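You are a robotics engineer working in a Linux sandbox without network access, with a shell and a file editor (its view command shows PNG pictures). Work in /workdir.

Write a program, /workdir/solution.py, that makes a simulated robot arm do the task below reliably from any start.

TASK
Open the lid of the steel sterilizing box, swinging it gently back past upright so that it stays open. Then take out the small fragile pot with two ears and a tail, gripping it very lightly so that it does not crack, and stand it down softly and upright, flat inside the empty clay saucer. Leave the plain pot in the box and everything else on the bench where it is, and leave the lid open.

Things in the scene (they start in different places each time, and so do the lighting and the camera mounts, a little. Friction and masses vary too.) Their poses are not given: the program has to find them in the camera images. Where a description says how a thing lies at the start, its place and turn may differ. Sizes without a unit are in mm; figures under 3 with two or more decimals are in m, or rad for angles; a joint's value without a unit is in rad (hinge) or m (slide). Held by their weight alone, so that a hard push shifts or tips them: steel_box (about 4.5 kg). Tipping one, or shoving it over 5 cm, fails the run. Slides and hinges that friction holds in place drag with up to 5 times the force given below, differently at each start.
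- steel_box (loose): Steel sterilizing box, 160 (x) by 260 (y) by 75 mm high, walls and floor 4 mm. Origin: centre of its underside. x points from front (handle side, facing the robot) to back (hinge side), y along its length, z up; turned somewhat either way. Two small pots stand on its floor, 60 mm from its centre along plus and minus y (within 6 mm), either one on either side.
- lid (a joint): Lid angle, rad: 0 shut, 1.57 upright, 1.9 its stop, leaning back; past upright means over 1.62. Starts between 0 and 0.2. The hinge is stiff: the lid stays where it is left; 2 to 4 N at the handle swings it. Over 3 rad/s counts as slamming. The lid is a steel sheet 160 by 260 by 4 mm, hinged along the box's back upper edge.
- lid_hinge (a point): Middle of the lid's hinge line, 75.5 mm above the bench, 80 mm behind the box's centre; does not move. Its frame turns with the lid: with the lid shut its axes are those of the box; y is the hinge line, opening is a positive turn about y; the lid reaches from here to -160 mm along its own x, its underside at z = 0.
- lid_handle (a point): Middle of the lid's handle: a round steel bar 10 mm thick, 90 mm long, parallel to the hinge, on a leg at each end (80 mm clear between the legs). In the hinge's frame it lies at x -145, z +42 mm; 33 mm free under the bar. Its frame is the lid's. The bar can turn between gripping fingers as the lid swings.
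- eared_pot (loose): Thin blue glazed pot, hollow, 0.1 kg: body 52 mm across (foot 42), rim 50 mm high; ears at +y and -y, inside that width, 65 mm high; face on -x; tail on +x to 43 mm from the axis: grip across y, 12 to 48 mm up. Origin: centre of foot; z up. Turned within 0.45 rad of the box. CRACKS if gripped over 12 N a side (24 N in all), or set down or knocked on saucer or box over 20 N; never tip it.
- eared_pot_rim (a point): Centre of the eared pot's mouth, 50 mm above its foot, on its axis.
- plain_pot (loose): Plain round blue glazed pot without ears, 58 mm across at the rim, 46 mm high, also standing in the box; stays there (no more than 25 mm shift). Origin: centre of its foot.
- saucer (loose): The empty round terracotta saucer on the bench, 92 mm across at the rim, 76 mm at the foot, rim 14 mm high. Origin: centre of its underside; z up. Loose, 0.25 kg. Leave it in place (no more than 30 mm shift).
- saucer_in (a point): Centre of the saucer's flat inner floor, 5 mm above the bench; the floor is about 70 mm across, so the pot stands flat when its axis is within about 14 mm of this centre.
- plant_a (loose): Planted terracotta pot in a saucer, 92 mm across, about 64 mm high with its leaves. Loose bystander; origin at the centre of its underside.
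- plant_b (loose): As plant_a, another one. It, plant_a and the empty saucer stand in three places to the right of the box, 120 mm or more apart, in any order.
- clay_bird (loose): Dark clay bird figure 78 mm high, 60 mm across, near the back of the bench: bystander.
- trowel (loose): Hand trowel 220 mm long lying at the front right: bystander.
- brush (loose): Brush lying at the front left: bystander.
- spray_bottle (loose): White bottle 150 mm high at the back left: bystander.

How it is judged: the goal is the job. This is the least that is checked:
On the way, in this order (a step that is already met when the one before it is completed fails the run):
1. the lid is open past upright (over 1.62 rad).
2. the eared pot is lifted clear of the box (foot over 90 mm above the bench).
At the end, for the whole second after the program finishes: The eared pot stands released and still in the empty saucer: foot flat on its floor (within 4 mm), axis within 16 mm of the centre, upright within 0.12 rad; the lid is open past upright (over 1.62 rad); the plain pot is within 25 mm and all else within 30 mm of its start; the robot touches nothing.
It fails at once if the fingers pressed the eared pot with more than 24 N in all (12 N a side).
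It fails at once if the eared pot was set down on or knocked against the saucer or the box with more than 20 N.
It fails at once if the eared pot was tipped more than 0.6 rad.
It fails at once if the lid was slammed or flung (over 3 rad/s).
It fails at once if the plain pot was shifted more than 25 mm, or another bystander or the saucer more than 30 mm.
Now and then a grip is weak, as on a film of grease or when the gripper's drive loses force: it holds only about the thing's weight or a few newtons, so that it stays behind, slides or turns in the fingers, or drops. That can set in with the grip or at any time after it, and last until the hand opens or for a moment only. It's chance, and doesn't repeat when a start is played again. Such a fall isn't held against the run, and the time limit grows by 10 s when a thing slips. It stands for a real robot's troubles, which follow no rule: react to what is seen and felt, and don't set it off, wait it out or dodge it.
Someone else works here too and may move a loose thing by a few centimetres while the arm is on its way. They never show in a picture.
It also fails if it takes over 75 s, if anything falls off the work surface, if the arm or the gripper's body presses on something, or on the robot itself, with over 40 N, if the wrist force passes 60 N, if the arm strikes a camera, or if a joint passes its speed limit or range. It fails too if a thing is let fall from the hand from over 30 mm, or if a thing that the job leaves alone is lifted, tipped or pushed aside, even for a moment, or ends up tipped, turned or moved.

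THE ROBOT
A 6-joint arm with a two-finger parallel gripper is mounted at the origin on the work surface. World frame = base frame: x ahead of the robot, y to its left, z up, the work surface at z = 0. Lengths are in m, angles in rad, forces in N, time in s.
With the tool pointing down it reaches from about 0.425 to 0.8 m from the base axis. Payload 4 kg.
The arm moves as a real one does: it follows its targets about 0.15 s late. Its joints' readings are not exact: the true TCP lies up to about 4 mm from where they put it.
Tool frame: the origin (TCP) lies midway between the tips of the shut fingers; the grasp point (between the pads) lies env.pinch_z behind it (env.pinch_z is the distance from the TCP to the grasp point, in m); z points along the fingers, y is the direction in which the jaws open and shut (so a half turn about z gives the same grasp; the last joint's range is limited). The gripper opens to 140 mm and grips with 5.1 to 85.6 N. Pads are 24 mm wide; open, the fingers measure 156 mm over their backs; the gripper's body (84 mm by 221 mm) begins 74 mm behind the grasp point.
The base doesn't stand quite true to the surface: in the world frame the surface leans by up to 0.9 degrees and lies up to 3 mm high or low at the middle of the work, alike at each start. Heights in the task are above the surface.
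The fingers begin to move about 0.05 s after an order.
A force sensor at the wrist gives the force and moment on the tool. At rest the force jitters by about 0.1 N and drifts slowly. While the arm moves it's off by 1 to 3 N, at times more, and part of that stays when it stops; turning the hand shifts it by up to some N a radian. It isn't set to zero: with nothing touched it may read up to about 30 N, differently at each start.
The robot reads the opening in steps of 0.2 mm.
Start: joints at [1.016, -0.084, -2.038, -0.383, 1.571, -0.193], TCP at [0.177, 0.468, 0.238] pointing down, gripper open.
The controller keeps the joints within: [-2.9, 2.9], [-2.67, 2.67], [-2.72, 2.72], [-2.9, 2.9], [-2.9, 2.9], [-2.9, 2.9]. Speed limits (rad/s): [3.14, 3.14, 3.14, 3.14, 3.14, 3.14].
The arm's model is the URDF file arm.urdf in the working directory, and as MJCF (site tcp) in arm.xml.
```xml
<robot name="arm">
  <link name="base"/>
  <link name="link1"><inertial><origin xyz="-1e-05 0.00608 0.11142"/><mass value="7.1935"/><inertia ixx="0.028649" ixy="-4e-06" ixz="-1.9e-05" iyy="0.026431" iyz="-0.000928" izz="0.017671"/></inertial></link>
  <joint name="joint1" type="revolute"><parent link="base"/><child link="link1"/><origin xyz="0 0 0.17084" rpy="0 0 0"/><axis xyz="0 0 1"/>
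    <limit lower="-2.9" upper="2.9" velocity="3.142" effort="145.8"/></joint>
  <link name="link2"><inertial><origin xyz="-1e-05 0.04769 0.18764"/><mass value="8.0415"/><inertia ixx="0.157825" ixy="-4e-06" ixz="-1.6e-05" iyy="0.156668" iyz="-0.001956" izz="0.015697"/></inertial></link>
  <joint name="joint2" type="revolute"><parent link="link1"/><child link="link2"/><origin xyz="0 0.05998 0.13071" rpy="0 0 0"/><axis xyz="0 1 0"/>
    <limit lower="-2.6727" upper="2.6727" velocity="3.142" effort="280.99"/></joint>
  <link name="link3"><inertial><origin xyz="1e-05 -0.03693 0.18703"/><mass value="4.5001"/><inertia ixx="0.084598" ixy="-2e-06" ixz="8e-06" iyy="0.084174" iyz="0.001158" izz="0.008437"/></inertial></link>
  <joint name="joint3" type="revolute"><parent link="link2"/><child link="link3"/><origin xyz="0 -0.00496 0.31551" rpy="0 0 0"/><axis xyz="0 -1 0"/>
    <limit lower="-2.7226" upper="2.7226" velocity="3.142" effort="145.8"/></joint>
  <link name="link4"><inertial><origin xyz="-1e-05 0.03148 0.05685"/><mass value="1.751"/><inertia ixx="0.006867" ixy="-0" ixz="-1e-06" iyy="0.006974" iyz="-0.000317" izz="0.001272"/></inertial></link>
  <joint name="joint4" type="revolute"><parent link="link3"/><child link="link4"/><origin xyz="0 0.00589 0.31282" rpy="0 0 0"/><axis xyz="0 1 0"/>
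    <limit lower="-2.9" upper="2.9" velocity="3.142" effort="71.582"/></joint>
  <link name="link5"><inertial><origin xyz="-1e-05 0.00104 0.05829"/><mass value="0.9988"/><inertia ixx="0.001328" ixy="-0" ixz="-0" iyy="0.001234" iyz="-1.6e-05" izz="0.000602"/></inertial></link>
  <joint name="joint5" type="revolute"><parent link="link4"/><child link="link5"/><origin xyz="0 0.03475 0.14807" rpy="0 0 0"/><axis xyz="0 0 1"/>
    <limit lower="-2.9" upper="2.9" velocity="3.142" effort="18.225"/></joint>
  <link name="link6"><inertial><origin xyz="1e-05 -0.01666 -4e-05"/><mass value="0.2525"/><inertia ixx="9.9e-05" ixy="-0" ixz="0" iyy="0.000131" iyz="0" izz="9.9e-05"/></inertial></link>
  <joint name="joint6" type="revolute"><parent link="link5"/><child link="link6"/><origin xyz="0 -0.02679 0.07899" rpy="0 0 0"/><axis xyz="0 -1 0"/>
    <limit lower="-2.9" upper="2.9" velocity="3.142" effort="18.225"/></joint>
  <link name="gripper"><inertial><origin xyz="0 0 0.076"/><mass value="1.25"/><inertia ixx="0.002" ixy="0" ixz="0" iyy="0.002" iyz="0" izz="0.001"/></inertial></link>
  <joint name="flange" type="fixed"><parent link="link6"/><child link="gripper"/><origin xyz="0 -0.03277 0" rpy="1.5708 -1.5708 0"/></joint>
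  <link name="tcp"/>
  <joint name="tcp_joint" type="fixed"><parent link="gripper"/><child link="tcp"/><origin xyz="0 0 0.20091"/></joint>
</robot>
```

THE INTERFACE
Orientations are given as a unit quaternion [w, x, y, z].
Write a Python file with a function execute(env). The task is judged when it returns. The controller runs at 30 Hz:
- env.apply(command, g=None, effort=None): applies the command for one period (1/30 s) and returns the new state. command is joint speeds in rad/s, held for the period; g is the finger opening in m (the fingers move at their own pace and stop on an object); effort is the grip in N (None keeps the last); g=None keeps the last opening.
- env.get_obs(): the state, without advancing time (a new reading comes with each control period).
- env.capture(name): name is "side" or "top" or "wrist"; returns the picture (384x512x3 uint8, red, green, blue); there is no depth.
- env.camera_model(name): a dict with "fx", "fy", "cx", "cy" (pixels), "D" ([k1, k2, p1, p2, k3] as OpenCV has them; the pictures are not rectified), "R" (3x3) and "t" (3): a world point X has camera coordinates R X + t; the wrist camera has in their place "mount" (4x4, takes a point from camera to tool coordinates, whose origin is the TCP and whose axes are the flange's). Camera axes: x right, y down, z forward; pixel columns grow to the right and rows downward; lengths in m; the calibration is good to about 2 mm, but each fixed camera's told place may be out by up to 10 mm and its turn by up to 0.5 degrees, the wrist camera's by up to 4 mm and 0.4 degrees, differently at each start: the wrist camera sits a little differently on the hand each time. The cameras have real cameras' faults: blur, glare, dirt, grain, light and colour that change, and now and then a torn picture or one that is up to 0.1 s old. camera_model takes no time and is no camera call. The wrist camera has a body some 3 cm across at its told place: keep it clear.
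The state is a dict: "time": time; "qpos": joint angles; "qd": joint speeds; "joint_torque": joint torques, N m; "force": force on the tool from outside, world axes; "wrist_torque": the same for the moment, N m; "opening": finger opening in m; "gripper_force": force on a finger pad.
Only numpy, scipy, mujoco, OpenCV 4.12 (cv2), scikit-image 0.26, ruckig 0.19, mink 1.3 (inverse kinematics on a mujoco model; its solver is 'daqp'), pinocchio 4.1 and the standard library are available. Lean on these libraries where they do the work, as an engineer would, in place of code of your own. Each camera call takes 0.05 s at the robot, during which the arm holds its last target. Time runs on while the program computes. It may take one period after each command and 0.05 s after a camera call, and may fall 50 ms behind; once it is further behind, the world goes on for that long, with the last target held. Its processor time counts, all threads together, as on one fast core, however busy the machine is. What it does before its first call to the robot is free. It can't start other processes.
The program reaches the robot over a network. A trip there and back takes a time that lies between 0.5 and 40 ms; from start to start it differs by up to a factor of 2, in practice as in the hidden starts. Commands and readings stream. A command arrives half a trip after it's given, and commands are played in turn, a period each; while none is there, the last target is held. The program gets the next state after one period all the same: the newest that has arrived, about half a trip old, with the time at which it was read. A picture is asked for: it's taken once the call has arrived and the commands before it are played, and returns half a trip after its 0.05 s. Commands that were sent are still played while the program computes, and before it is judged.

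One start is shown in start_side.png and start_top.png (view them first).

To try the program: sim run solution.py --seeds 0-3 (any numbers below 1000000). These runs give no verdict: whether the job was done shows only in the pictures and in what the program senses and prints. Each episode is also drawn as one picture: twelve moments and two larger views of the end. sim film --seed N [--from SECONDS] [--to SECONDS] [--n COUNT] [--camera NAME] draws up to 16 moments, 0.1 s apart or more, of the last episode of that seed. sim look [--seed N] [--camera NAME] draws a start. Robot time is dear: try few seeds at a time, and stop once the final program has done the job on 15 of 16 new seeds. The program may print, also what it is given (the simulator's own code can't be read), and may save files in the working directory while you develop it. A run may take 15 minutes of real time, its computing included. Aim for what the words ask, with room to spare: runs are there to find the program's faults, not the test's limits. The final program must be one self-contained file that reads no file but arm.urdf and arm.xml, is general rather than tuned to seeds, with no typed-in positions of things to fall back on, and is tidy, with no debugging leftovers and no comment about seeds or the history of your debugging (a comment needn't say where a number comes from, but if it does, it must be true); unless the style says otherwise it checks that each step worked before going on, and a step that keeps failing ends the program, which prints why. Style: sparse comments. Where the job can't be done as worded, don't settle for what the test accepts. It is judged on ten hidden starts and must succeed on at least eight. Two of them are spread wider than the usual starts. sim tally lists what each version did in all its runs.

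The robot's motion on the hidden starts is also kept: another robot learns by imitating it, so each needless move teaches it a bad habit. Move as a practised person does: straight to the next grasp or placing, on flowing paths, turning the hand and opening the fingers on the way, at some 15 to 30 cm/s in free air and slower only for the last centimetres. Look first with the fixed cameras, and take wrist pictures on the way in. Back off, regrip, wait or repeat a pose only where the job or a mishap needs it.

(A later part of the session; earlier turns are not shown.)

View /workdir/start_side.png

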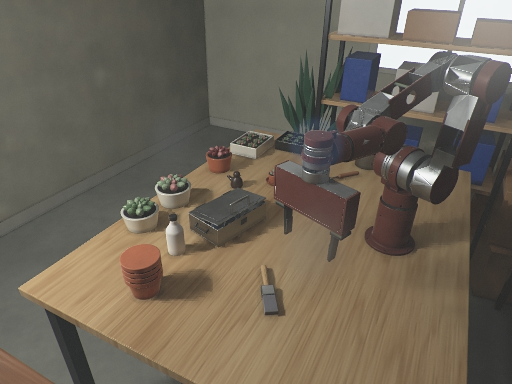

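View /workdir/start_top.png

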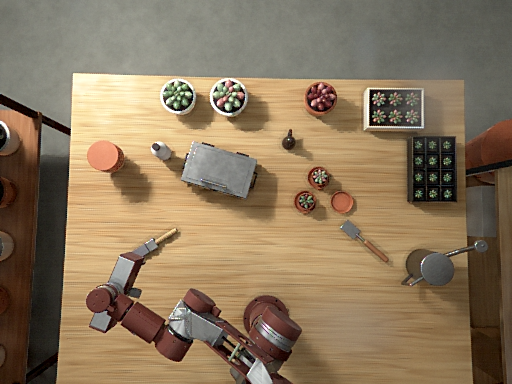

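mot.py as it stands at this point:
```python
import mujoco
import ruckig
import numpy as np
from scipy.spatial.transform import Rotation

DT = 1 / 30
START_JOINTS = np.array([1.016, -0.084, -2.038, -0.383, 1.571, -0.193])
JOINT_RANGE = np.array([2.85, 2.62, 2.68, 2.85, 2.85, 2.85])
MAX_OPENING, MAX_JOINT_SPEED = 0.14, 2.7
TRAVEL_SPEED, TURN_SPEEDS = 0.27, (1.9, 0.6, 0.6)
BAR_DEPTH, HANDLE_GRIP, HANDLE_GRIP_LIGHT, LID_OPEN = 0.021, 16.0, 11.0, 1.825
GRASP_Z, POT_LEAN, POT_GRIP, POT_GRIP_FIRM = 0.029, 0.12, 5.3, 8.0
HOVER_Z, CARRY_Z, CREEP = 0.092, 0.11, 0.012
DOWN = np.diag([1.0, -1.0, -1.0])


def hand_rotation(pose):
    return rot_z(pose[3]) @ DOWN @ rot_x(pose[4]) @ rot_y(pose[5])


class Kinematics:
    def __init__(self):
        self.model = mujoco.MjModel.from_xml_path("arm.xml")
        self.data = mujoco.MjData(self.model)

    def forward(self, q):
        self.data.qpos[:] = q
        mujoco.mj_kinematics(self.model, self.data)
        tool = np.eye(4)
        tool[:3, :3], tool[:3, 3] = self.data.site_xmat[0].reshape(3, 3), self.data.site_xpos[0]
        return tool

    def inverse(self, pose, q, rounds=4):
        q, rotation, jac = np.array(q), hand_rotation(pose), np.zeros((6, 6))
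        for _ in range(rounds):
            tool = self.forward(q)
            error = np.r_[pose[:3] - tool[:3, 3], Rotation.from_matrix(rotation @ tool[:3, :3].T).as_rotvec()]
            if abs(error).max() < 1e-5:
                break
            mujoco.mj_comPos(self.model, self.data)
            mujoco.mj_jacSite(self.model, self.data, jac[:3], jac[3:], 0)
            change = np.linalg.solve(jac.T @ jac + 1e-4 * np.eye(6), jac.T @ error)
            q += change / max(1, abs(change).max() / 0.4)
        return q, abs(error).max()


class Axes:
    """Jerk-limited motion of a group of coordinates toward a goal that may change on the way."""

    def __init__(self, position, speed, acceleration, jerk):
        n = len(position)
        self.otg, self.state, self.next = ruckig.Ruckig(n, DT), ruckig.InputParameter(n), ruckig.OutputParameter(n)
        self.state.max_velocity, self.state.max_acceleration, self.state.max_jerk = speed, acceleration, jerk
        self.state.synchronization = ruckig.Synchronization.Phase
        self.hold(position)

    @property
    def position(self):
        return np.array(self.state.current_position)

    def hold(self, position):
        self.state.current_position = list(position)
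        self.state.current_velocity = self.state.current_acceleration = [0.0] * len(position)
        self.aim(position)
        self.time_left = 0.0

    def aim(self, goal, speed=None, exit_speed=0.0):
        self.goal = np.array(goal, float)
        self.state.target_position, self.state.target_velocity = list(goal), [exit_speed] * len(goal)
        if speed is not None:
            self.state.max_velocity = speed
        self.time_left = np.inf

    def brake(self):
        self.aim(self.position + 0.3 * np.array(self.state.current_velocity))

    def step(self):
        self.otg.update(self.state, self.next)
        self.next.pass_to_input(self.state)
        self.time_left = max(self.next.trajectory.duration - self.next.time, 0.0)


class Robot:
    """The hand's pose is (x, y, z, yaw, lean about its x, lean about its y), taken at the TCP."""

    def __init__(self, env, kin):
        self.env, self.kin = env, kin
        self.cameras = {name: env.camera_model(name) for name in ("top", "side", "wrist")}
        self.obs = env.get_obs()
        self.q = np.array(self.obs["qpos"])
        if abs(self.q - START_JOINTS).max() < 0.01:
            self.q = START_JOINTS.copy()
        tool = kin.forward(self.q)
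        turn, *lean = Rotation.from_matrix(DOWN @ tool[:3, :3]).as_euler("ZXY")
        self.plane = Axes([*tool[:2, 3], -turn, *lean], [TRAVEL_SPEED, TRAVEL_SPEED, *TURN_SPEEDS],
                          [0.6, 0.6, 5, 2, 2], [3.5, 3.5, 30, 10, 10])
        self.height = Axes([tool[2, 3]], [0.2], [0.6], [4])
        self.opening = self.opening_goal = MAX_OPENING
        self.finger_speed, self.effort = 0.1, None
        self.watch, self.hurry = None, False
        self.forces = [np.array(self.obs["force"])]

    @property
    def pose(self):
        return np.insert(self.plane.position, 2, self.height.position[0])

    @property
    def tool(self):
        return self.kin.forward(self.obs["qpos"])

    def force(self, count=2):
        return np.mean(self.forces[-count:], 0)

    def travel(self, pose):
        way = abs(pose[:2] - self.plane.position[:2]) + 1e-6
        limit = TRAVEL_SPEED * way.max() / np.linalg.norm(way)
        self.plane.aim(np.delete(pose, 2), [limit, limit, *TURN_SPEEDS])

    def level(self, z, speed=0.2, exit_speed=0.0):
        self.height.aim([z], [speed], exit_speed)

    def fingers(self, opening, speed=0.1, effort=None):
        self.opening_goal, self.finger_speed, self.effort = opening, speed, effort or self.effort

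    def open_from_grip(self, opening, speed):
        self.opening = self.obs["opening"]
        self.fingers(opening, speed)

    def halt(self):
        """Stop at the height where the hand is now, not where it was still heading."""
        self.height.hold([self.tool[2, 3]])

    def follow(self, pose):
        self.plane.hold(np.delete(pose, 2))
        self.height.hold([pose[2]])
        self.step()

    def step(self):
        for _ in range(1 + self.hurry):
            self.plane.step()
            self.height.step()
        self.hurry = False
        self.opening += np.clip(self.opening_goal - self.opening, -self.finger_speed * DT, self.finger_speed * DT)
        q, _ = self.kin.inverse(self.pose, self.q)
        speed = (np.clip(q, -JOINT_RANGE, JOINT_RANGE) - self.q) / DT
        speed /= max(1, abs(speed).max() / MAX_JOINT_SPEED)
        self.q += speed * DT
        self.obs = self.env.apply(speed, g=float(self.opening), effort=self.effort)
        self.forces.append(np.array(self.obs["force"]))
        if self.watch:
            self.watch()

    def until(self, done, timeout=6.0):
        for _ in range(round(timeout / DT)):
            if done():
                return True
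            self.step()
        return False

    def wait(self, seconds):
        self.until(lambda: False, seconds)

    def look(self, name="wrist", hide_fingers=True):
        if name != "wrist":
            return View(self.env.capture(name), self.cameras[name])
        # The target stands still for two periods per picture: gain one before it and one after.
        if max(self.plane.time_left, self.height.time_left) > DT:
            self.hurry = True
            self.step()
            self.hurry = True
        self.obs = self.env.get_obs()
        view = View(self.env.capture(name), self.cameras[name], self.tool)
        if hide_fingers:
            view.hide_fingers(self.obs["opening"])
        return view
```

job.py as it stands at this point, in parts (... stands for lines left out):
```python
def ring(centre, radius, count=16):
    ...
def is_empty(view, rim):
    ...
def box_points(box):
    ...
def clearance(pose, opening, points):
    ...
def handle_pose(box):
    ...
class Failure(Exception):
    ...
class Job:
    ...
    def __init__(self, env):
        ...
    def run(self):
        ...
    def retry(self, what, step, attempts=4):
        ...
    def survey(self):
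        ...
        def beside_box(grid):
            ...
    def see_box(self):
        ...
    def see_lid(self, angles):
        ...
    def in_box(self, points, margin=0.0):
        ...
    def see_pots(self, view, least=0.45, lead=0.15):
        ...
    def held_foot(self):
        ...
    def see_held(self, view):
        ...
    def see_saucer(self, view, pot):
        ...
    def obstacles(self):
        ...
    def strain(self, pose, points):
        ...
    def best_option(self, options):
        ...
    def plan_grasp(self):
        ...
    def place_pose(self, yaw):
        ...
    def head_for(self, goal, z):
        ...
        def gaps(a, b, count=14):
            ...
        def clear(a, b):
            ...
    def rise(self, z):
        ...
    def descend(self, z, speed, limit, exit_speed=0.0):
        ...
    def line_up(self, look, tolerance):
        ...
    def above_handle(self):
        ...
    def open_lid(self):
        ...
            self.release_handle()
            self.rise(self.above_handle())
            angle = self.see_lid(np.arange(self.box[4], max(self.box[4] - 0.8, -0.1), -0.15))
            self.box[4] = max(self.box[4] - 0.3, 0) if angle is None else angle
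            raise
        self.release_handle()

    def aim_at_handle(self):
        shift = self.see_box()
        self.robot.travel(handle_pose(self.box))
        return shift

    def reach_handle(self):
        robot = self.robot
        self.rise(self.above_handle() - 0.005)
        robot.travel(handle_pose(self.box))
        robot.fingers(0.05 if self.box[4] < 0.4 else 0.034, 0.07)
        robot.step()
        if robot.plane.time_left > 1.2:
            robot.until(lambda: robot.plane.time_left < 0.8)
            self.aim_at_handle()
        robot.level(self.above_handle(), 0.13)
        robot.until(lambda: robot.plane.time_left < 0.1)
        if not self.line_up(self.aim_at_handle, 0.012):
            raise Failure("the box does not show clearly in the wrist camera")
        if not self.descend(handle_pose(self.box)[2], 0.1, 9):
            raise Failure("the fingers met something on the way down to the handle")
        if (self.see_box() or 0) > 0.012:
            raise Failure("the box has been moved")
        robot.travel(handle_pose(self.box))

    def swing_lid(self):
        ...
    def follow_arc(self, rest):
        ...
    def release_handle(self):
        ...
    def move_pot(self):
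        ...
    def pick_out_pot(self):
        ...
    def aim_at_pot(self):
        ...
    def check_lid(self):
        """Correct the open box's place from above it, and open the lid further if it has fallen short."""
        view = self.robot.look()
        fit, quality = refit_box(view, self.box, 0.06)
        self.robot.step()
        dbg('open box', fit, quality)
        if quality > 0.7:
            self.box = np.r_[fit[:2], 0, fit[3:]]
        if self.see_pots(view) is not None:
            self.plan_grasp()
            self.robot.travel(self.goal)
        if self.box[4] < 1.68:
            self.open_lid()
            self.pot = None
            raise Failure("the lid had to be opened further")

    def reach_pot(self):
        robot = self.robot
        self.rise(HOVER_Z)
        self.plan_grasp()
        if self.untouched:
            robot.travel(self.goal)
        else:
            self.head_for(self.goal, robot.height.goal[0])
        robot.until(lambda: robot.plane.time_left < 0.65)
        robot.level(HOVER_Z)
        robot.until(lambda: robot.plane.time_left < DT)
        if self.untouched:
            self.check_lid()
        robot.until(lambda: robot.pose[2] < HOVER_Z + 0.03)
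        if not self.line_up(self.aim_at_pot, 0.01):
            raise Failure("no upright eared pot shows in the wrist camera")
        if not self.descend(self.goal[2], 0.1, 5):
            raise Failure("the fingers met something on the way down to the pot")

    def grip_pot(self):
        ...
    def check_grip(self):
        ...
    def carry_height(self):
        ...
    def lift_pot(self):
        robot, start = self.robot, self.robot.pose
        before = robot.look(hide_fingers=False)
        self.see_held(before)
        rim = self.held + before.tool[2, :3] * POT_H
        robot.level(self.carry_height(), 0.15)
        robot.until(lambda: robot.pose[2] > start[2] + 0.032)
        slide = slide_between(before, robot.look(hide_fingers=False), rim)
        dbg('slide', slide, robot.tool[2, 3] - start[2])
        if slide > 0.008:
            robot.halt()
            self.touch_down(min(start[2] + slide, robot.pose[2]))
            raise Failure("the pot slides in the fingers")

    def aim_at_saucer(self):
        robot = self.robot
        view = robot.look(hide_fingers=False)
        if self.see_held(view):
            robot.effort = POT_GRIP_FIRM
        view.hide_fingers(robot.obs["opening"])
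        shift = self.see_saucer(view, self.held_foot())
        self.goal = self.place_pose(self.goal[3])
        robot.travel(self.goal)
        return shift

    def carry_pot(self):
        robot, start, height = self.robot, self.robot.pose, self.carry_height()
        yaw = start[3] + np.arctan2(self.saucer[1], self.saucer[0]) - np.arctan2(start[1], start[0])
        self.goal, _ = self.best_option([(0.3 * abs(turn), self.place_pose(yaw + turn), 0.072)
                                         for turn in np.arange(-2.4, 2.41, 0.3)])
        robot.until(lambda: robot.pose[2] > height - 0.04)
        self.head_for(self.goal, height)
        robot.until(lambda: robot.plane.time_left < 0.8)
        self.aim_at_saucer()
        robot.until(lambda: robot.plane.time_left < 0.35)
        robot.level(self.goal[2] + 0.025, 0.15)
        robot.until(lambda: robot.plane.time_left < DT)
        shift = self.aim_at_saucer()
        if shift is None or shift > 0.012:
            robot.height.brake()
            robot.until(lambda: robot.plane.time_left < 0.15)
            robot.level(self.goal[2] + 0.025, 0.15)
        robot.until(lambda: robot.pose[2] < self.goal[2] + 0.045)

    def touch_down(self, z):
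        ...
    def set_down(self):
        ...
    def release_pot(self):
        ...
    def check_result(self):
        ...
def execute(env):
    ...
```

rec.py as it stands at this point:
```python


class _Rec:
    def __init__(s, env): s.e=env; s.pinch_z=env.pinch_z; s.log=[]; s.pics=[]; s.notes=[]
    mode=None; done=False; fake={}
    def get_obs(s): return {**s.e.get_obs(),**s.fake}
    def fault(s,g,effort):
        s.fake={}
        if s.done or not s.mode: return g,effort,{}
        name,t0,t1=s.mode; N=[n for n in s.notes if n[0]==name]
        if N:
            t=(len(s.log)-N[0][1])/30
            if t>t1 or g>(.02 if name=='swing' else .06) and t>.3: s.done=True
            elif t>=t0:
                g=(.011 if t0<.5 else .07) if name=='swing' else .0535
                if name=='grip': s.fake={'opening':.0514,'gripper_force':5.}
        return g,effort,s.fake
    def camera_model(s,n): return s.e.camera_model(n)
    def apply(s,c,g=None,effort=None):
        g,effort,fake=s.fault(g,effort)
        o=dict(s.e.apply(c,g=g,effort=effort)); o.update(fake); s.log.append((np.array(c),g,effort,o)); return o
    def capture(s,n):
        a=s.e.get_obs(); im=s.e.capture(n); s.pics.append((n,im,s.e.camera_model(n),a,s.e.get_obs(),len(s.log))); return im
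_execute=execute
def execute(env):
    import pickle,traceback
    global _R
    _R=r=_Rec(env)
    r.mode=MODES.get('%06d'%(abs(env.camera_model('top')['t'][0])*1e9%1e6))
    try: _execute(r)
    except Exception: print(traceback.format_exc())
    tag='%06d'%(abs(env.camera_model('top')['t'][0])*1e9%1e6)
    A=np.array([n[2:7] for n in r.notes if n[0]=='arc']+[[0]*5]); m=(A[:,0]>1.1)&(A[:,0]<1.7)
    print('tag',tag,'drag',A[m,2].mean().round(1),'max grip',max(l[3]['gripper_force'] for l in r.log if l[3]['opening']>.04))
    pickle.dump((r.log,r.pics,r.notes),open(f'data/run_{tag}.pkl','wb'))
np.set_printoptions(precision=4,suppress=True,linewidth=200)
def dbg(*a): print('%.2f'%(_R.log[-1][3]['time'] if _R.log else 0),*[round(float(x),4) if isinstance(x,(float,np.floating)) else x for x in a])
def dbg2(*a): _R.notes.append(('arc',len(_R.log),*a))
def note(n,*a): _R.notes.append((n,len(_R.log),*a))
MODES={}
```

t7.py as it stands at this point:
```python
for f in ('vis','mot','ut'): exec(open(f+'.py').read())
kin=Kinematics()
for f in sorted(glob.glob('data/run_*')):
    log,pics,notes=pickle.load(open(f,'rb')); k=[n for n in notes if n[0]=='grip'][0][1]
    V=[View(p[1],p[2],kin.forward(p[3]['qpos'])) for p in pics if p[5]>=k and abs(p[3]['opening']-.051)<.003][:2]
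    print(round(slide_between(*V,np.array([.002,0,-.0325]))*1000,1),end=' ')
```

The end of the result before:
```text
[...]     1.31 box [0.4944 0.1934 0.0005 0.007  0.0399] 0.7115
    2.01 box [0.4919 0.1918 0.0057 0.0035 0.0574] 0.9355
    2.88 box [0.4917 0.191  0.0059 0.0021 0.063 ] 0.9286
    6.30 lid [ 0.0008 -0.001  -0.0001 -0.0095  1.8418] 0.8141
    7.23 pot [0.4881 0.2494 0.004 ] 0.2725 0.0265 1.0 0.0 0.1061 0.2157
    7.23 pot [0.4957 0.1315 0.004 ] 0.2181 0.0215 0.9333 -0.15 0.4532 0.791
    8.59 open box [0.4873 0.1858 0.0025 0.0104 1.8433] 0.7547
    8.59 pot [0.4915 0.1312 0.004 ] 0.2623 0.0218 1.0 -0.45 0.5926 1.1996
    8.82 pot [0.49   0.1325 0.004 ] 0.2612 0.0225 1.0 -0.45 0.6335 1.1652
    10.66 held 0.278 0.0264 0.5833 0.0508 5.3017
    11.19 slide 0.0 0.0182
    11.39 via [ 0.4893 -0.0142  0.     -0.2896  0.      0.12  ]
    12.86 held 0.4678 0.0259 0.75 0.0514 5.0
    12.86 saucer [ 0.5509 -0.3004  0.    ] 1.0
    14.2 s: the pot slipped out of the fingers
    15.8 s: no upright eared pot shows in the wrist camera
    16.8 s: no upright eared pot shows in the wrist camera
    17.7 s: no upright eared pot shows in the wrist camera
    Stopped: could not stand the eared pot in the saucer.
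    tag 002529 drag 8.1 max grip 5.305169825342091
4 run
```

```bash
cd /workdir; python - <<'E'
for f in ('vis','mot','ut'): exec(open(f+'.py').read())
kin=Kinematics()
log,pics,notes=pickle.load(open('data/run_072507.pkl','rb')); k=[n for n in notes if n[0]=='grip'][0][1]
for l in log[k+8:k+40]: o=l[3]; print(round(o['time'],2),(o['force']-log[k][3]['force']).round(1),kin.forward(o['qpos'])[:3,3],round(o['opening'],4),round(o['gripper_force'],1),round(l[1],4))
log,pics,notes=pickle.load(open('data/run_002529.pkl','rb')); k=[n for n in notes if n[0]=='grip'][0][1]
for l in log[k+55:k+120:3]: o=l[3]; print(round(o['time'],2),(o['force']-log[k][3]['force']).round(1),kin.forward(o['qpos'])[:3,3],round(o['opening'],4),round(o['gripper_force'],1),round(l[1],4))
E
sim film --seed 13 --from 12.7 --to 15 --n 16 --camera wrist; ls -t pics | head -5
```

View /workdir/pics/part_13_0.png

```text
10.84 [ 0.4  0.4 -1.4] [0.5051 0.3508 0.0238] 0.0514 5.0 0.0535
10.88 [ 0.4  0.1 -2.3] [0.5049 0.3507 0.0258] 0.0514 5.0 0.0535
10.91 [ 0.2  0.4 -2.7] [0.505  0.3508 0.0285] 0.0514 5.0 0.0535
10.94 [ 0.   0.2 -2.1] [0.5051 0.3508 0.032 ] 0.0514 5.0 0.0535
10.97 [-0.9  0.8 -2.8] [0.5053 0.3509 0.0361] 0.0514 5.0 0.0535
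11.01 [ 0.3  1.4 -2.1] [0.5055 0.351  0.0406] 0.0514 5.0 0.0535
11.11 [-0.9 -0.1 -1.3] [0.506  0.3512 0.0561] 0.0514 5.0 0.0535
11.14 [-1.6 -0.   1.6] [0.5075 0.3523 0.0618] 0.0514 5.0 0.0535
11.18 [1.  1.8 8.4] [0.5103 0.3543 0.065 ] 0.0514 5.0 0.0535
11.21 [3.  4.2 7.7] [0.5114 0.3548 0.0619] 0.0514 5.0 0.0535
11.24 [-8.9 -3.3 39.6] [0.5103 0.351  0.0547] 0.0514 5.0 0.0535
11.28 [ 2.8 -4.3  4.3] [0.5101 0.3478 0.0533] 0.0514 5.0 0.0535
11.31 [ 4.3 -3.5 -1.1] [0.5082 0.3485 0.0541] 0.0514 5.0 0.0535
11.34 [-1.6  0.3 -3. ] [0.5051 0.3502 0.0553] 0.0514 5.0 0.0535
11.38 [-2.2  2.1 -2.3] [0.5041 0.3517 0.0581] 0.0514 5.0 0.0535
11.41 [-0.2  0.9 -0.6] [0.5052 0.3519 0.0615] 0.0514 5.0 0.0535
11.44 [ 1.7 -0.6  1.1] [0.5068 0.3512 0.064 ] 0.0536 0.0 0.0614
11.47 [ 2.1 -1.   0.7] [0.5072 0.3507 0.0649] 0.0538 0.0 0.0634
11.51 [ 0.6 -0.6  0.1] [0.5064 0.3509 0.0647] 0.0571 0.0 0.0654
11.54 [-0.6  1.6 -1.3] [0.5055 0.3513 0.0642] 0.0605 0.0 0.0674
11.57 [-0.3  0.8 -1.1] [0.5052 0.3512 0.064 ] 0.0634 0.0 0.0694
11.61 [ 0.6  0.3 -0.8] [0.5056 0.3507 0.0641] 0.0658 0.0 0.0714
11.64 [ 0.7 -0.5 -0.7] [0.5059 0.3505 0.0643] 0.0679 0.0 0.072
11.68 [ 0.2 -0.5 -0.6] [0.5058 0.3507 0.0644] 0.0697 0.0 0.072
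11.71 [-0.1  0.8 -1.3] [0.5054 0.351  0.0643] 0.071 0.0 0.072
11.74 [-0.2  0.7 -1.2] [0.5053 0.3511 0.0643] 0.0714 0.0 0.072
11.78 [ 0.4  0.3 -1.4] [0.5054 0.3508 0.0644] 0.0718 0.0 0.072
11.81 [ 0.6 -0.6 -1.6] [0.5056 0.3505 0.0647] 0.0718 0.0 0.072
11.84 [ 0.5  0.1 -1.3] [0.5054 0.3505 0.0652] 0.0718 0.0 0.072
11.88 [ 0.4  0.1 -1.9] [0.5051 0.3507 0.066 ] 0.072 0.0 0.072
11.91 [-0.6  0.3 -1.8] [0.505  0.3508 0.0674] 0.072 0.0 0.072
11.94 [-0.1 -0.  -2.2] [0.5051 0.3506 0.0693] 0.072 0.0 0.072
12.66 [ 0.  -0.7 -1.4] [ 0.5147 -0.0807  0.1273] 0.0508 5.3 0.02
12.76 [-0.2  1.6 -2.5] [ 0.5198 -0.107   0.1271] 0.0508 5.3 0.02
12.86 [ 1.8  0.4 -1.8] [ 0.525  -0.1334  0.127 ] 0.0514 5.0 0.0535
13.02 [-0.4 -0.2 -0.3] [ 0.5335 -0.1761  0.1273] 0.0514 5.0 0.0535
13.12 [ 1.1 -2.9 -0.4] [ 0.5379 -0.2036  0.1269] 0.0514 5.0 0.0535
13.22 [-0.1 -0.6 -1.1] [ 0.5413 -0.2299  0.1268] 0.0536 0.0 0.02
13.32 [-0.4 -0.8 -0.9] [ 0.5434 -0.2545  0.1265] 0.0445 0.0 0.02
13.42 [-0.5 -1.7 -2.6] [ 0.5455 -0.2739  0.1263] 0.0256 0.0 0.02
13.52 [-0.1 -1.6 -1.2] [ 0.5479 -0.2878  0.1255] 0.0247 0.0 0.0316
13.62 [ 0.5 -1.4 -2.1] [ 0.5499 -0.2958  0.1217] 0.0321 0.0 0.0376
13.72 [ 0.6 -0.4 -0.7] [ 0.5512 -0.2998  0.115 ] 0.0382 0.0 0.0436
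13.82 [ 0.4 -0.6 -1.6] [ 0.5527 -0.3035  0.11  ] 0.0443 0.0 0.0496
13.92 [ 0.1 -0.1 -1.1] [ 0.5543 -0.3091  0.1095] 0.0501 0.0 0.0556
14.02 [ 0.9 -0.6 -0.8] [ 0.5561 -0.3147  0.1127] 0.0562 0.0 0.0616
14.12 [ 0.6 -0.8 -0.4] [ 0.5574 -0.3175  0.1154] 0.0623 0.0 0.0676
14.22 [ 0.5 -0.2 -1.8] [ 0.5572 -0.3177  0.1152] 0.0681 0.0 0.0763
14.32 [ 0.4 -0.3 -1.5] [ 0.5572 -0.3177  0.1152] 0.0768 0.0 0.08
14.42 [ 0.7 -1.2 -1.5] [ 0.5565 -0.3171  0.1155] 0.0796 0.0 0.08
14.52 [ 1.1 -0.9 -1.3] [ 0.5552 -0.3115  0.1157] 0.0799 0.0 0.08
14.62 [ 1.8 -1.5 -1.1] [ 0.553  -0.3003  0.115 ] 0.0801 0.0 0.08
14.72 [ 0.3  0.2 -0.6] [ 0.5502 -0.2856  0.1114] 0.0801 0.0 0.08
14.82 [-0.1 -0.4 -1.3] [ 0.5461 -0.2699  0.1034] 0.0801 0.0 0.08
picture: /workdir/pics/part_1_13.png
part_1_13.png
film_38_15.png
film_38_13.png
film_38_8.png
film_38_1.png
```

```text
The path /workdir/pics/part_13_0.png does not exist. Please provide a valid path.
```

View /workdir/pics/part_1_13.png

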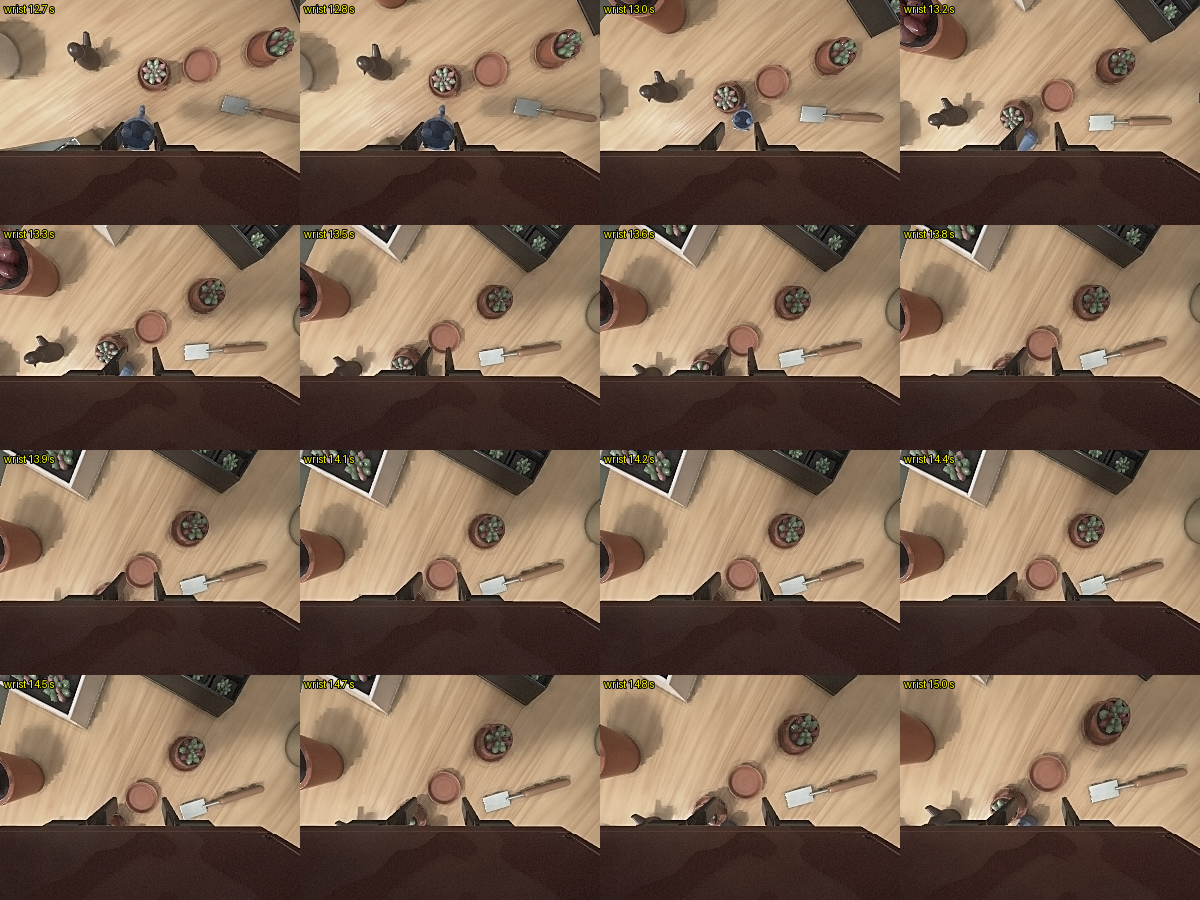

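```bash
cd /workdir; python - <<'E'
def sub(s,a,b):
    assert s.count(a)==1,(s.count(a),a); return s.replace(a,b)
s=open('mot.py').read()
a=s.index("    def halt"); b=s.index("    def follow")
s=s[:a]+'''    def halt(self):
        """Stop a descent where the hand is now, taking back what it still lags behind its target."""
        pose, z = self.pose, self.tool[2, 3]
        self.hurry = False
        for pose[2] in np.linspace(pose[2], z, int(abs(z - pose[2]) / 0.004) + 2)[1:]:
            self.follow(pose)

'''+s[b:]
s=s.replace('''        for pose[2] in np.linspace(pose[2], z, int(abs(z - pose[2]) / 0.004) + 2)[1:]:
            self.follow(pose)
''','''        for height in np.linspace(pose[2], z, int(abs(z - pose[2]) / 0.004) + 2)[1:]:
            self.follow(np.r_[pose[:2], height, pose[3:]])
''').replace("        self.hurry = False\n        for height","        for height")
open('mot.py','w').write(s)
s=open('job.py').read()
a=s.index("        robot.until(lambda: robot.pose[2] > start[2] + 0.032)"); b=s.index("    def aim_at_saucer")
s=s[:a]+'''        robot.until(lambda: robot.pose[2] > start[2] + 0.02)
        after = robot.look(hide_fingers=False)
        slide, lifted = slide_between(before, after, rim), after.tool[2, 3] - before.tool[2, 3]
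        dbg('slide', slide, lifted)
        if slide > 0.005:
            robot.follow(robot.pose)
            if slide < lifted - 0.003:
                self.touch_down(start[2] + (robot.pose[2] - start[2]) * slide / lifted)
            raise Failure("the pot slides in the fingers")

'''+s[b:]
a=s.index("        if quality > 0.7:\n            self.box"); b=s.index("    def reach_pot")
s=s[:a]+'''        self.see_pots(view)

        def misfit(box):
            x, y, _ = (self.pot - box[:3]) @ rot_z(box[3])
            return np.hypot(x, abs(y) - 0.06)

        if quality > 0.65 and misfit(fit) < misfit(self.box) + 0.008:
            self.box = np.r_[fit[:2], 0, fit[3:]]
        self.plan_grasp()
        self.robot.travel(self.goal)
        if self.box[4] < 1.68:
            self.box[4] = self.see_lid([1.8, 1.6]) or self.box[4]
        if self.box[4] < 1.7:
            self.open_lid()
            self.pot = None
            raise Failure("the lid had to be opened further")

'''+s[b:]
s=s.replace("if self.box[4] < 1.7:\n            self.open","if self.box[4] < 1.68:\n            self.open")
open('job.py','w').write(s)
s=open('rec.py').read()
s=s.replace("(.011 if t0<.5 else .07)","(.014 if t0<.5 else .07)")
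open('rec.py','w').write(s)
E
cat > inj.py <<'E'
MODES={'934592':('swing',0,1.1),'072507':('grip',0,.9),'398304':('grip',2.4,2.6)}
def _once(name,fn):
    old=getattr(Job,name)
    def new(self,*a):
        out=old(self,*a)
        if not _R.mode and not hasattr(self,'_'+name): setattr(self,'_'+name,1); fn(self); dbg('INJECT',name)
        return out
    setattr(Job,name,new)
def _b(j): j.box[:2]+=(.03,-.03); j.box[3]+=.1; j.robot.travel(handle_pose(j.box))
def _p(j): j.pot=j.pot+(-.025,.015,0); j.plan_grasp(); j.robot.travel(j.goal)
def _s(j): j.saucer=j.saucer+(-.03,-.03,0); j.goal=j.place_pose(j.goal[3]); j.robot.travel(j.goal)
_once('aim_at_handle',_b);_once('check_lid',_p);_once('aim_at_saucer',_s)
E
cat vis.py mot.py job.py rec.py inj.py > dev.py
sim run dev.py --seeds 1,15,7,16 > out.txt; grep -v -e best -e drawn -e survey -e held out.txt | cut -c1-170
```

```text
seed 1: ran (17.77 s, 0.06 s of it while the program computed)
  peaks (forces smoothed over 0.04 s; joint_speed as a share of its limit): {'wrist_N': 18.37, 'joint_speed': 0.54}
  printed:
    0.00 saucer [ 0.649  -0.2416  0.014 ] 0.1674 0.0445 1.0
    1.07 box [0.4386 0.2697 0.0018 0.6638 0.1383] 0.8082
    1.80 box [0.4384 0.2683 0.0048 0.6635 0.1449] 0.9016
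    2.52 box [0.4389 0.268  0.0043 0.6666 0.165 ] 0.9107
    5.85 lid [-0.0025  0.0028 -0.0002  0.0269  1.7484] 0.5833
    6.75 pot [0.4024 0.3117 0.004 ] 0.2265 0.0253 1.0 0.0 0.1304 0.1015
    6.75 pot [0.4789 0.2138 0.004 ] 0.1783 0.0218 1.0 0.2 0.2086 0.7105
    7.90 open box [0.4341 0.268  0.0021 0.6638 1.7959] 0.7193
    7.90 pot [0.4742 0.2181 0.004 ] 0.2046 0.0232 1.0 -0.15 0.2781 0.5572
    7.90 pot [0.3988 0.3129 0.004 ] 0.2025 0.0256 1.0 0.0 -0.0483 0.1318
    8.17 pot [0.398  0.3132 0.004 ] 0.215 0.0259 1.0 0.0 -0.0443 0.0875
    8.17 pot [0.4743 0.2181 0.004 ] 0.2002 0.0233 1.0 -0.15 0.3441 0.6054
    10.36 slide 0.0 0.0062
    12.32 saucer [ 0.6591 -0.2606  0.    ] 1.0
    13.18 saucer [ 0.6566 -0.2597  0.    ] 0.5167
    13.47 saucer [ 0.6572 -0.2599  0.    ] 0.4667
    15.13 touch -0.0001 4.1032
    16.40 saucer [ 0.6584 -0.2606  0.    ] 0.5833
    16.40 result [-0.0019  0.0004  0.004 ] 0.0269 0.9667
    Done: the lid is open and the eared pot stands in the saucer.
    tag 934592 drag 6.7 max grip 5.927896898974723
seed 15: ran (21.81 s, 0.06 s of it while the program computed)
  peaks (forces smoothed over 0.04 s; joint_speed as a share of its limit): {'wrist_N': 12.35, 'joint_speed': 0.66}
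  printed:
    0.00 saucer [ 0.5382 -0.1855  0.014 ] 0.1584 0.0453 1.0
    1.18 box [0.5136 0.2953 0.0013 0.0878 0.0465] 0.6903
    1.88 box [0.5122 0.2928 0.0061 0.0932 0.069 ] 0.9194
    2.74 box [0.5131 0.2926 0.0052 0.0972 0.0797] 1.0
    6.17 lid [-0.003  -0.0006 -0.0005  0.003   1.807 ] 0.7692
    7.11 pot [0.5146 0.2337 0.004 ] 0.2596 0.0248 1.0 0.0 0.1208 0.1462
    7.11 pot [0.5035 0.3453 0.004 ] 0.2117 0.0221 1.0 -0.1 0.2935 0.5234
    8.44 open box [0.5111 0.2925 0.0042 0.109  1.8323] 0.678
    8.44 pot [0.5061 0.3517 0.004 ] 0.2203 0.0219 1.0 -0.15 0.5309 0.9141
    8.44 pot [0.5174 0.2404 0.004 ] 0.1168 0.0267 1.0 0.0 0.0401 0.0648
    8.68 pot [0.5044 0.351  0.004 ] 0.217 0.0234 1.0 -0.15 0.5176 0.9197
    8.68 pot [0.5163 0.2393 0.004 ] 0.18 0.0275 1.0 0.0 0.0166 0.1016
    10.91 slide 0.008 0.0066
    11.3 s: the pot slides in the fingers
    12.21 pot [0.5163 0.239  0.004 ] 0.2252 0.0271 1.0 0.0 0.1173 0.159
    12.21 pot [0.5051 0.3548 0.004 ] 0.2238 0.0234 1.0 -0.0916 0.4613 0.8156
    14.38 slide 0.0 0.0059
    16.57 saucer [ 0.5438 -0.1906  0.    ] 1.0
    17.34 saucer [ 0.5436 -0.1911  0.    ] 0.5167
    17.68 saucer [ 0.5449 -0.1908  0.    ] 0.4667
    19.21 touch 0.0013 4.3174
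    20.44 saucer [ 0.5437 -0.1883  0.    ] 0.6167
    20.44 result [ 0.002 -0.001  0.004] 0.027 0.9667
    Done: the lid is open and the eared pot stands in the saucer.
    tag 072507 drag 5.7 max grip 5.745742067156243
seed 7: ran (30.12 s, 0.06 s of it while the program computed)
  peaks (forces smoothed over 0.04 s; joint_speed as a share of its limit): {'wrist_N': 15.97, 'joint_speed': 0.54}
  printed:
    0.00 saucer [ 0.445  -0.3581  0.014 ] 0.152 0.045 1.0
    1.77 box [ 0.6207  0.1567  0.0009 -0.2093  0.1543] 0.7619
    2.47 box [ 0.6199  0.1539  0.0024 -0.2026  0.1491] 0.7903
    3.23 box [ 0.6199  0.1535  0.0026 -0.1994  0.1673] 0.8571
    6.55 lid [-0.0005  0.0014  0.0001 -0.0007  1.8158] 0.8205
    7.47 pot [0.6301 0.2126 0.004 ] 0.2511 0.024 1.0 0.0 0.056 0.1753
    7.47 pot [0.6076 0.0891 0.004 ] 0.207 0.0211 0.9667 0.5 0.3491 1.0913
    8.62 open box [ 0.617   0.1508 -0.0006 -0.1945  1.8305] 0.7965
    8.62 pot [0.6064 0.0925 0.004 ] 0.2311 0.0216 1.0 0.25 0.6034 1.1536
    8.62 pot [0.6275 0.2156 0.004 ] 0.1922 0.0239 1.0 0.0 -0.0102 0.0585
    8.86 pot [0.6059 0.0929 0.004 ] 0.2343 0.0221 1.0 0.25 0.5554 1.1047
    8.86 pot [0.6276 0.2163 0.004 ] 0.1733 0.024 1.0 0.0 -0.021 -0.0175
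    11.08 slide 0.0 0.0063
    13.02 saucer [ 0.4407 -0.3564  0.    ] 1.0
    14.4 s: the pot slipped out of the fingers
    15.85 pot [ 0.4602 -0.1713  0.004 ] 0.1783 0.0279 0.9333 -0.3416 0.3575 0.6837
    17.15 pot [ 0.3931 -0.307   0.004 ] 0.3539 0.0267 0.75 -1.6416 0.5951 0.6161
    17.15 pot [ 0.4617 -0.1702  0.004 ] 0.1838 0.0274 1.0 2.2584 0.4118 0.4819
    17.15 pot [ 0.6135 -0.1525  0.004 ] 0.1826 0.0273 0.9833 0.5584 0.4774 0.7649
    17.32 pot [ 0.3934 -0.3056  0.004 ] 0.3529 0.0274 0.7167 -1.6416 0.5114 0.5394
    17.32 pot [ 0.6136 -0.1525  0.004 ] 0.1858 0.0273 0.9833 0.5584 0.4935 0.7842
    17.32 pot [ 0.4619 -0.17    0.004 ] 0.1827 0.0275 0.9667 2.2584 0.4051 0.4961
    18.55 pot [ 0.6141 -0.1541  0.004 ] 0.2153 0.0267 1.0 2.9084 0.248 0.536
    18.55 pot [ 0.7455 -0.0562  0.004 ] 0.0984 0.0227 0.8833 0.1584 1.8493 1.9226
    19.75 pot [ 0.7496 -0.0602  0.004 ] 0.0783 0.0235 0.9 0.2584 1.862 2.0755
    21.85 slide 0.0 0.0042
    22.15 via None
    24.78 saucer [ 0.4404 -0.355   0.    ] 1.0
    25.65 saucer [ 0.4402 -0.3538  0.    ] 0.7167
    26.84 saucer [ 0.4396 -0.3522  0.    ] 0.5833
    27.63 touch 0.0137 1.3865
    27.63 saucer [ 0.4391 -0.3515  0.    ] 0.4667
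    28.76 saucer [ 0.4392 -0.3519  0.    ] 0.4167
    28.76 result [ 0.0044 -0.0001  0.004 ] 0.0276 0.6667
    Done: the lid is open and the eared pot stands in the saucer.
    tag 398304 drag 5.6 max grip 7.727724108262919
seed 16: ran (20.52 s, 0.07 s of it while the program computed)
  peaks (forces smoothed over 0.04 s; joint_speed as a share of its limit): {'wrist_N': 15.21, 'joint_speed': 0.41}
  printed:
    0.00 saucer [ 0.5078 -0.3827  0.014 ] 0.1684 0.045 1.0
    1.62 box [ 0.5909  0.2084  0.0022  0.1125 -0.0043] 0.7768
    1.62 INJECT aim_at_handle
    2.46 box [0.591  0.2058 0.0047 0.1114 0.0227] 0.9342
    3.12 box [0.5915 0.2059 0.004  0.1157 0.0135] 0.95
    3.92 box [0.5911 0.2062 0.0043 0.1144 0.0151] 0.8246
    7.42 lid [ 0.0014 -0.0005  0.0002 -0.0042  1.8134] 0.7949
    8.35 pot [0.5882 0.2587 0.004 ] 0.2102 0.0262 1.0 0.05 0.2216 0.2031
    8.35 pot [0.5931 0.145  0.004 ] 0.1791 0.0223 1.0 0.45 0.3038 0.6904
    9.47 open box [0.5873 0.2067 0.0018 0.1162 1.8168] 0.7544
    9.47 pot [0.5841 0.2597 0.004 ] 0.1956 0.0261 1.0 0.0 0.0244 -0.0469
    9.47 pot [0.5905 0.1462 0.004 ] 0.1928 0.0232 1.0 0.4 0.6313 0.8952
    9.47 INJECT check_lid
    9.71 pot [0.5829 0.2634 0.004 ] 0.2073 0.0287 1.0 0.0 -0.0255 -0.0259
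    9.71 pot [0.5888 0.1476 0.004 ] 0.1944 0.0248 1.0 0.3 0.4878 0.8084
    10.51 pot [0.5821 0.2635 0.004 ] 0.1934 0.0286 1.0 0.0 -0.0412 -0.0148
    10.51 pot [0.5877 0.1488 0.004 ] 0.1796 0.0246 0.9833 0.3 0.5197 0.8328
    12.67 slide 0.0 0.0063
    14.83 saucer [ 0.5078 -0.3858  0.    ] 1.0
    14.83 INJECT aim_at_saucer
    15.73 saucer [ 0.5117 -0.3713  0.    ] 0.5
    16.39 saucer [ 0.5124 -0.3711  0.    ] 0.4833
    17.93 touch 0.0023 5.162
    19.16 saucer [ 0.5123 -0.3719  0.    ] 0.5667
    19.16 result [-0.0004  0.001   0.004 ] 0.0272 0.9667
    Done: the lid is open and the eared pot stands in the saucer.
    tag 889783 drag 4.7 max grip 5.706709432961361
4 run
```

View /workdir/pics/film_42_7.png

```bash
cd /workdir; cat > t10.py <<'E'
for f in ('vis','mot','ut'): exec(open(f+'.py').read())
kin=Kinematics()
def col(v,c):
    a=np.linspace(0,6.28,16,endpoint=False); val,seen=polar(v,blueness,c,a,np.array([.008,.014,.019])); return np.median(val[seen]) if seen.any() else np.nan
for f in sorted(glob.glob('data/run_*')):
    log,pics,notes=pickle.load(open(f,'rb')); k=[n for n in notes if n[0]=='swing'][0][1]; o=[]
    for p in pics:
        if p[0]!='wrist' or p[5]<k+60 or abs(p[3]['opening']-.051)<.003: continue
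        v=mk(p); r=[]
        for c,sc in find_discs(v,blueness,np.r_[v.tool[:2,3],.054],.2,.026,3):
            c,R,q=fit_rim(v,blueness,c,.026)
            if q>.6 and sc>.06: r.append('%.2f'%col(v,c))
        o.append(' '.join(r))
    print(f[-10:-4],' | '.join(o))
log,pics,notes=pickle.load(open('data/run_398304.pkl','rb'))
cv2.imwrite('m.png',grid([p[1][:280] for p in pics if 14<p[3]['time']<20][:9],3))
E
python t10.py
```

View /workdir/m.png

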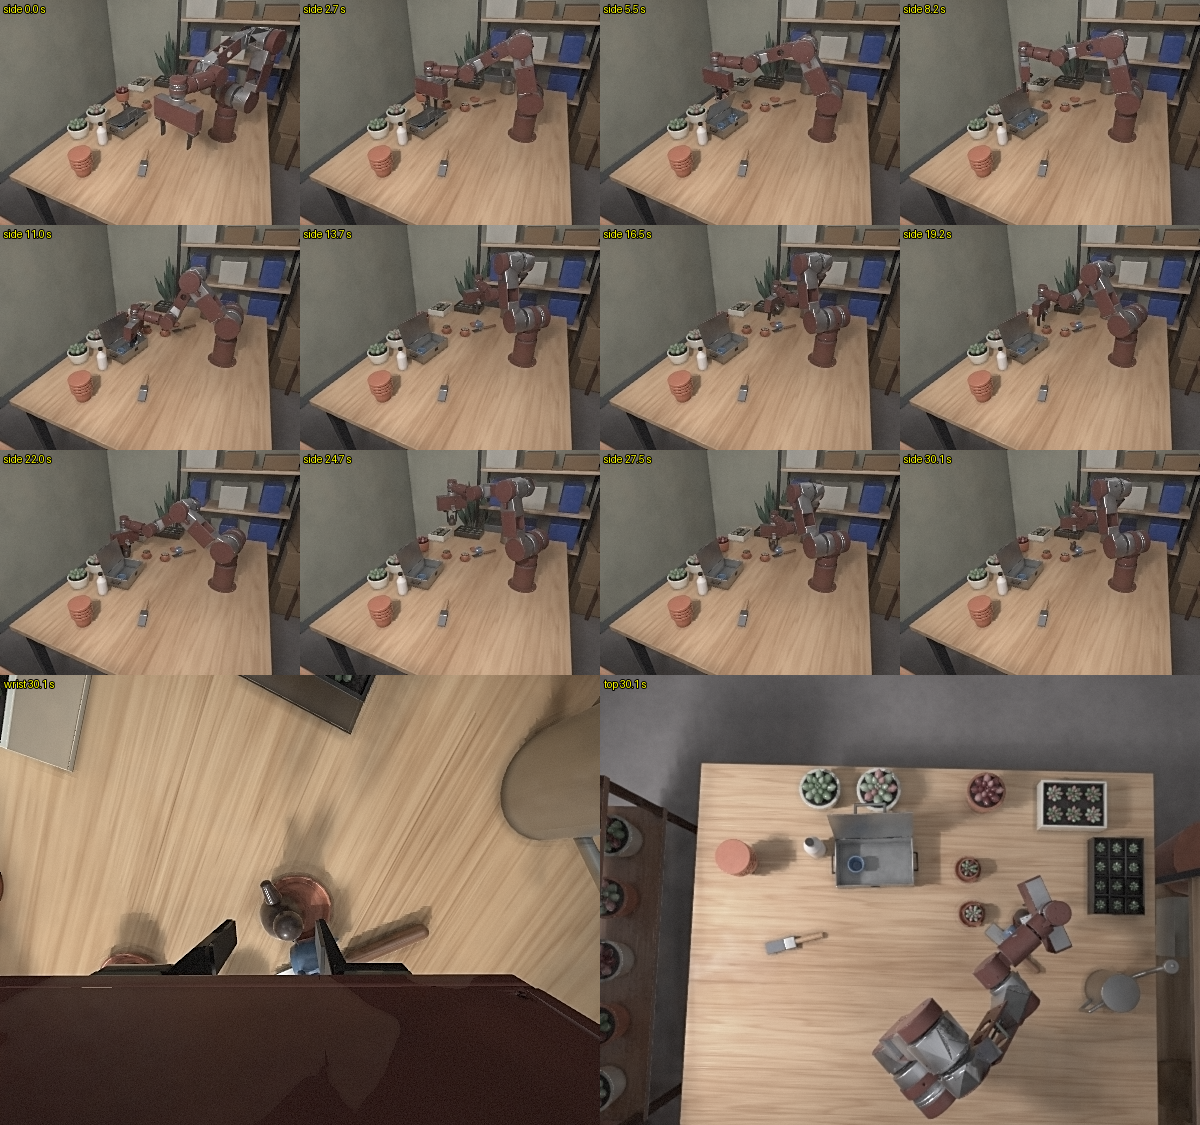

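```text
002529 0.33 0.34 | 0.36 | 0.35 | -0.04 | -0.04 | 0.04 -0.04 | -0.04 | -0.04 | -0.04 | -0.04 | -0.04 | -0.04 | -0.04 | -0.04 | -0.04 | -0.04 | -0.04 | -0.04
018822 0.35 0.39 0.06 | 0.30 0.17 | 0.32 0.22 | 0.34 -0.04
072507 0.39 0.35 0.05 | 0.37 0.21 | 0.37 0.30 | 0.37 0.37 0.11 | 0.38 0.04
154028 0.24 0.21 | 0.25 0.20 -0.02 | 0.20 0.16 | 0.12 -0.06
228032 0.37 0.34 0.04 | 0.38 0.04 | 0.37 | 0.33 0.29 | 0.32 -0.05 | 0.32 -0.05 | 0.34
312323 0.32 0.35 | 0.30 0.32 | 0.32 0.30 | 0.33 -0.06
314228 0.36 0.37 | 0.35 0.33 | 0.38 0.31 | 0.30
364283 0.15 0.16 | 0.14 -0.11 | 0.14 -0.10 | 0.07
398304 0.41 0.37 0.11 | 0.36 0.33 | 0.37 0.30 0.10 | 0.03 0.04 | 0.29 0.04 0.03 | 0.29 0.04 0.03 | 0.04 -0.03 | 0.08 -0.06 |  |  | 0.26 0.09 | 0.03 |  |  | 0.04
444761 -0.03 |  | 0.30 0.29 -0.02 | 0.28 0.27 | 0.29 0.26 | 0.17 -0.04 -0.06
632574 0.26 0.22 0.06 | 0.23 0.14 | 0.22 0.22 0.06 | 0.19 -0.02 0.04
671010 0.29 0.27 -0.00 | 0.27 0.25 -0.01 | 0.27 0.28 0.00 | 0.25
673842 0.39 0.36 | 0.29 | 0.31 | 0.33 -0.06
691365 0.31 0.16 | 0.23 | 0.22 -0.08 | 0.27 0.20 | 0.28 0.21 | 0.13
834024 0.37 0.39 | 0.40 0.36 | 0.36 | 0.36 -0.02
889783 0.29 0.27 | 0.26 0.27 | 0.29 0.26 | 0.27 0.25 | 0.25 -0.03
934592 0.32 0.30 0.04 | 0.30 0.32 | 0.32 0.30 | 0.32
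```

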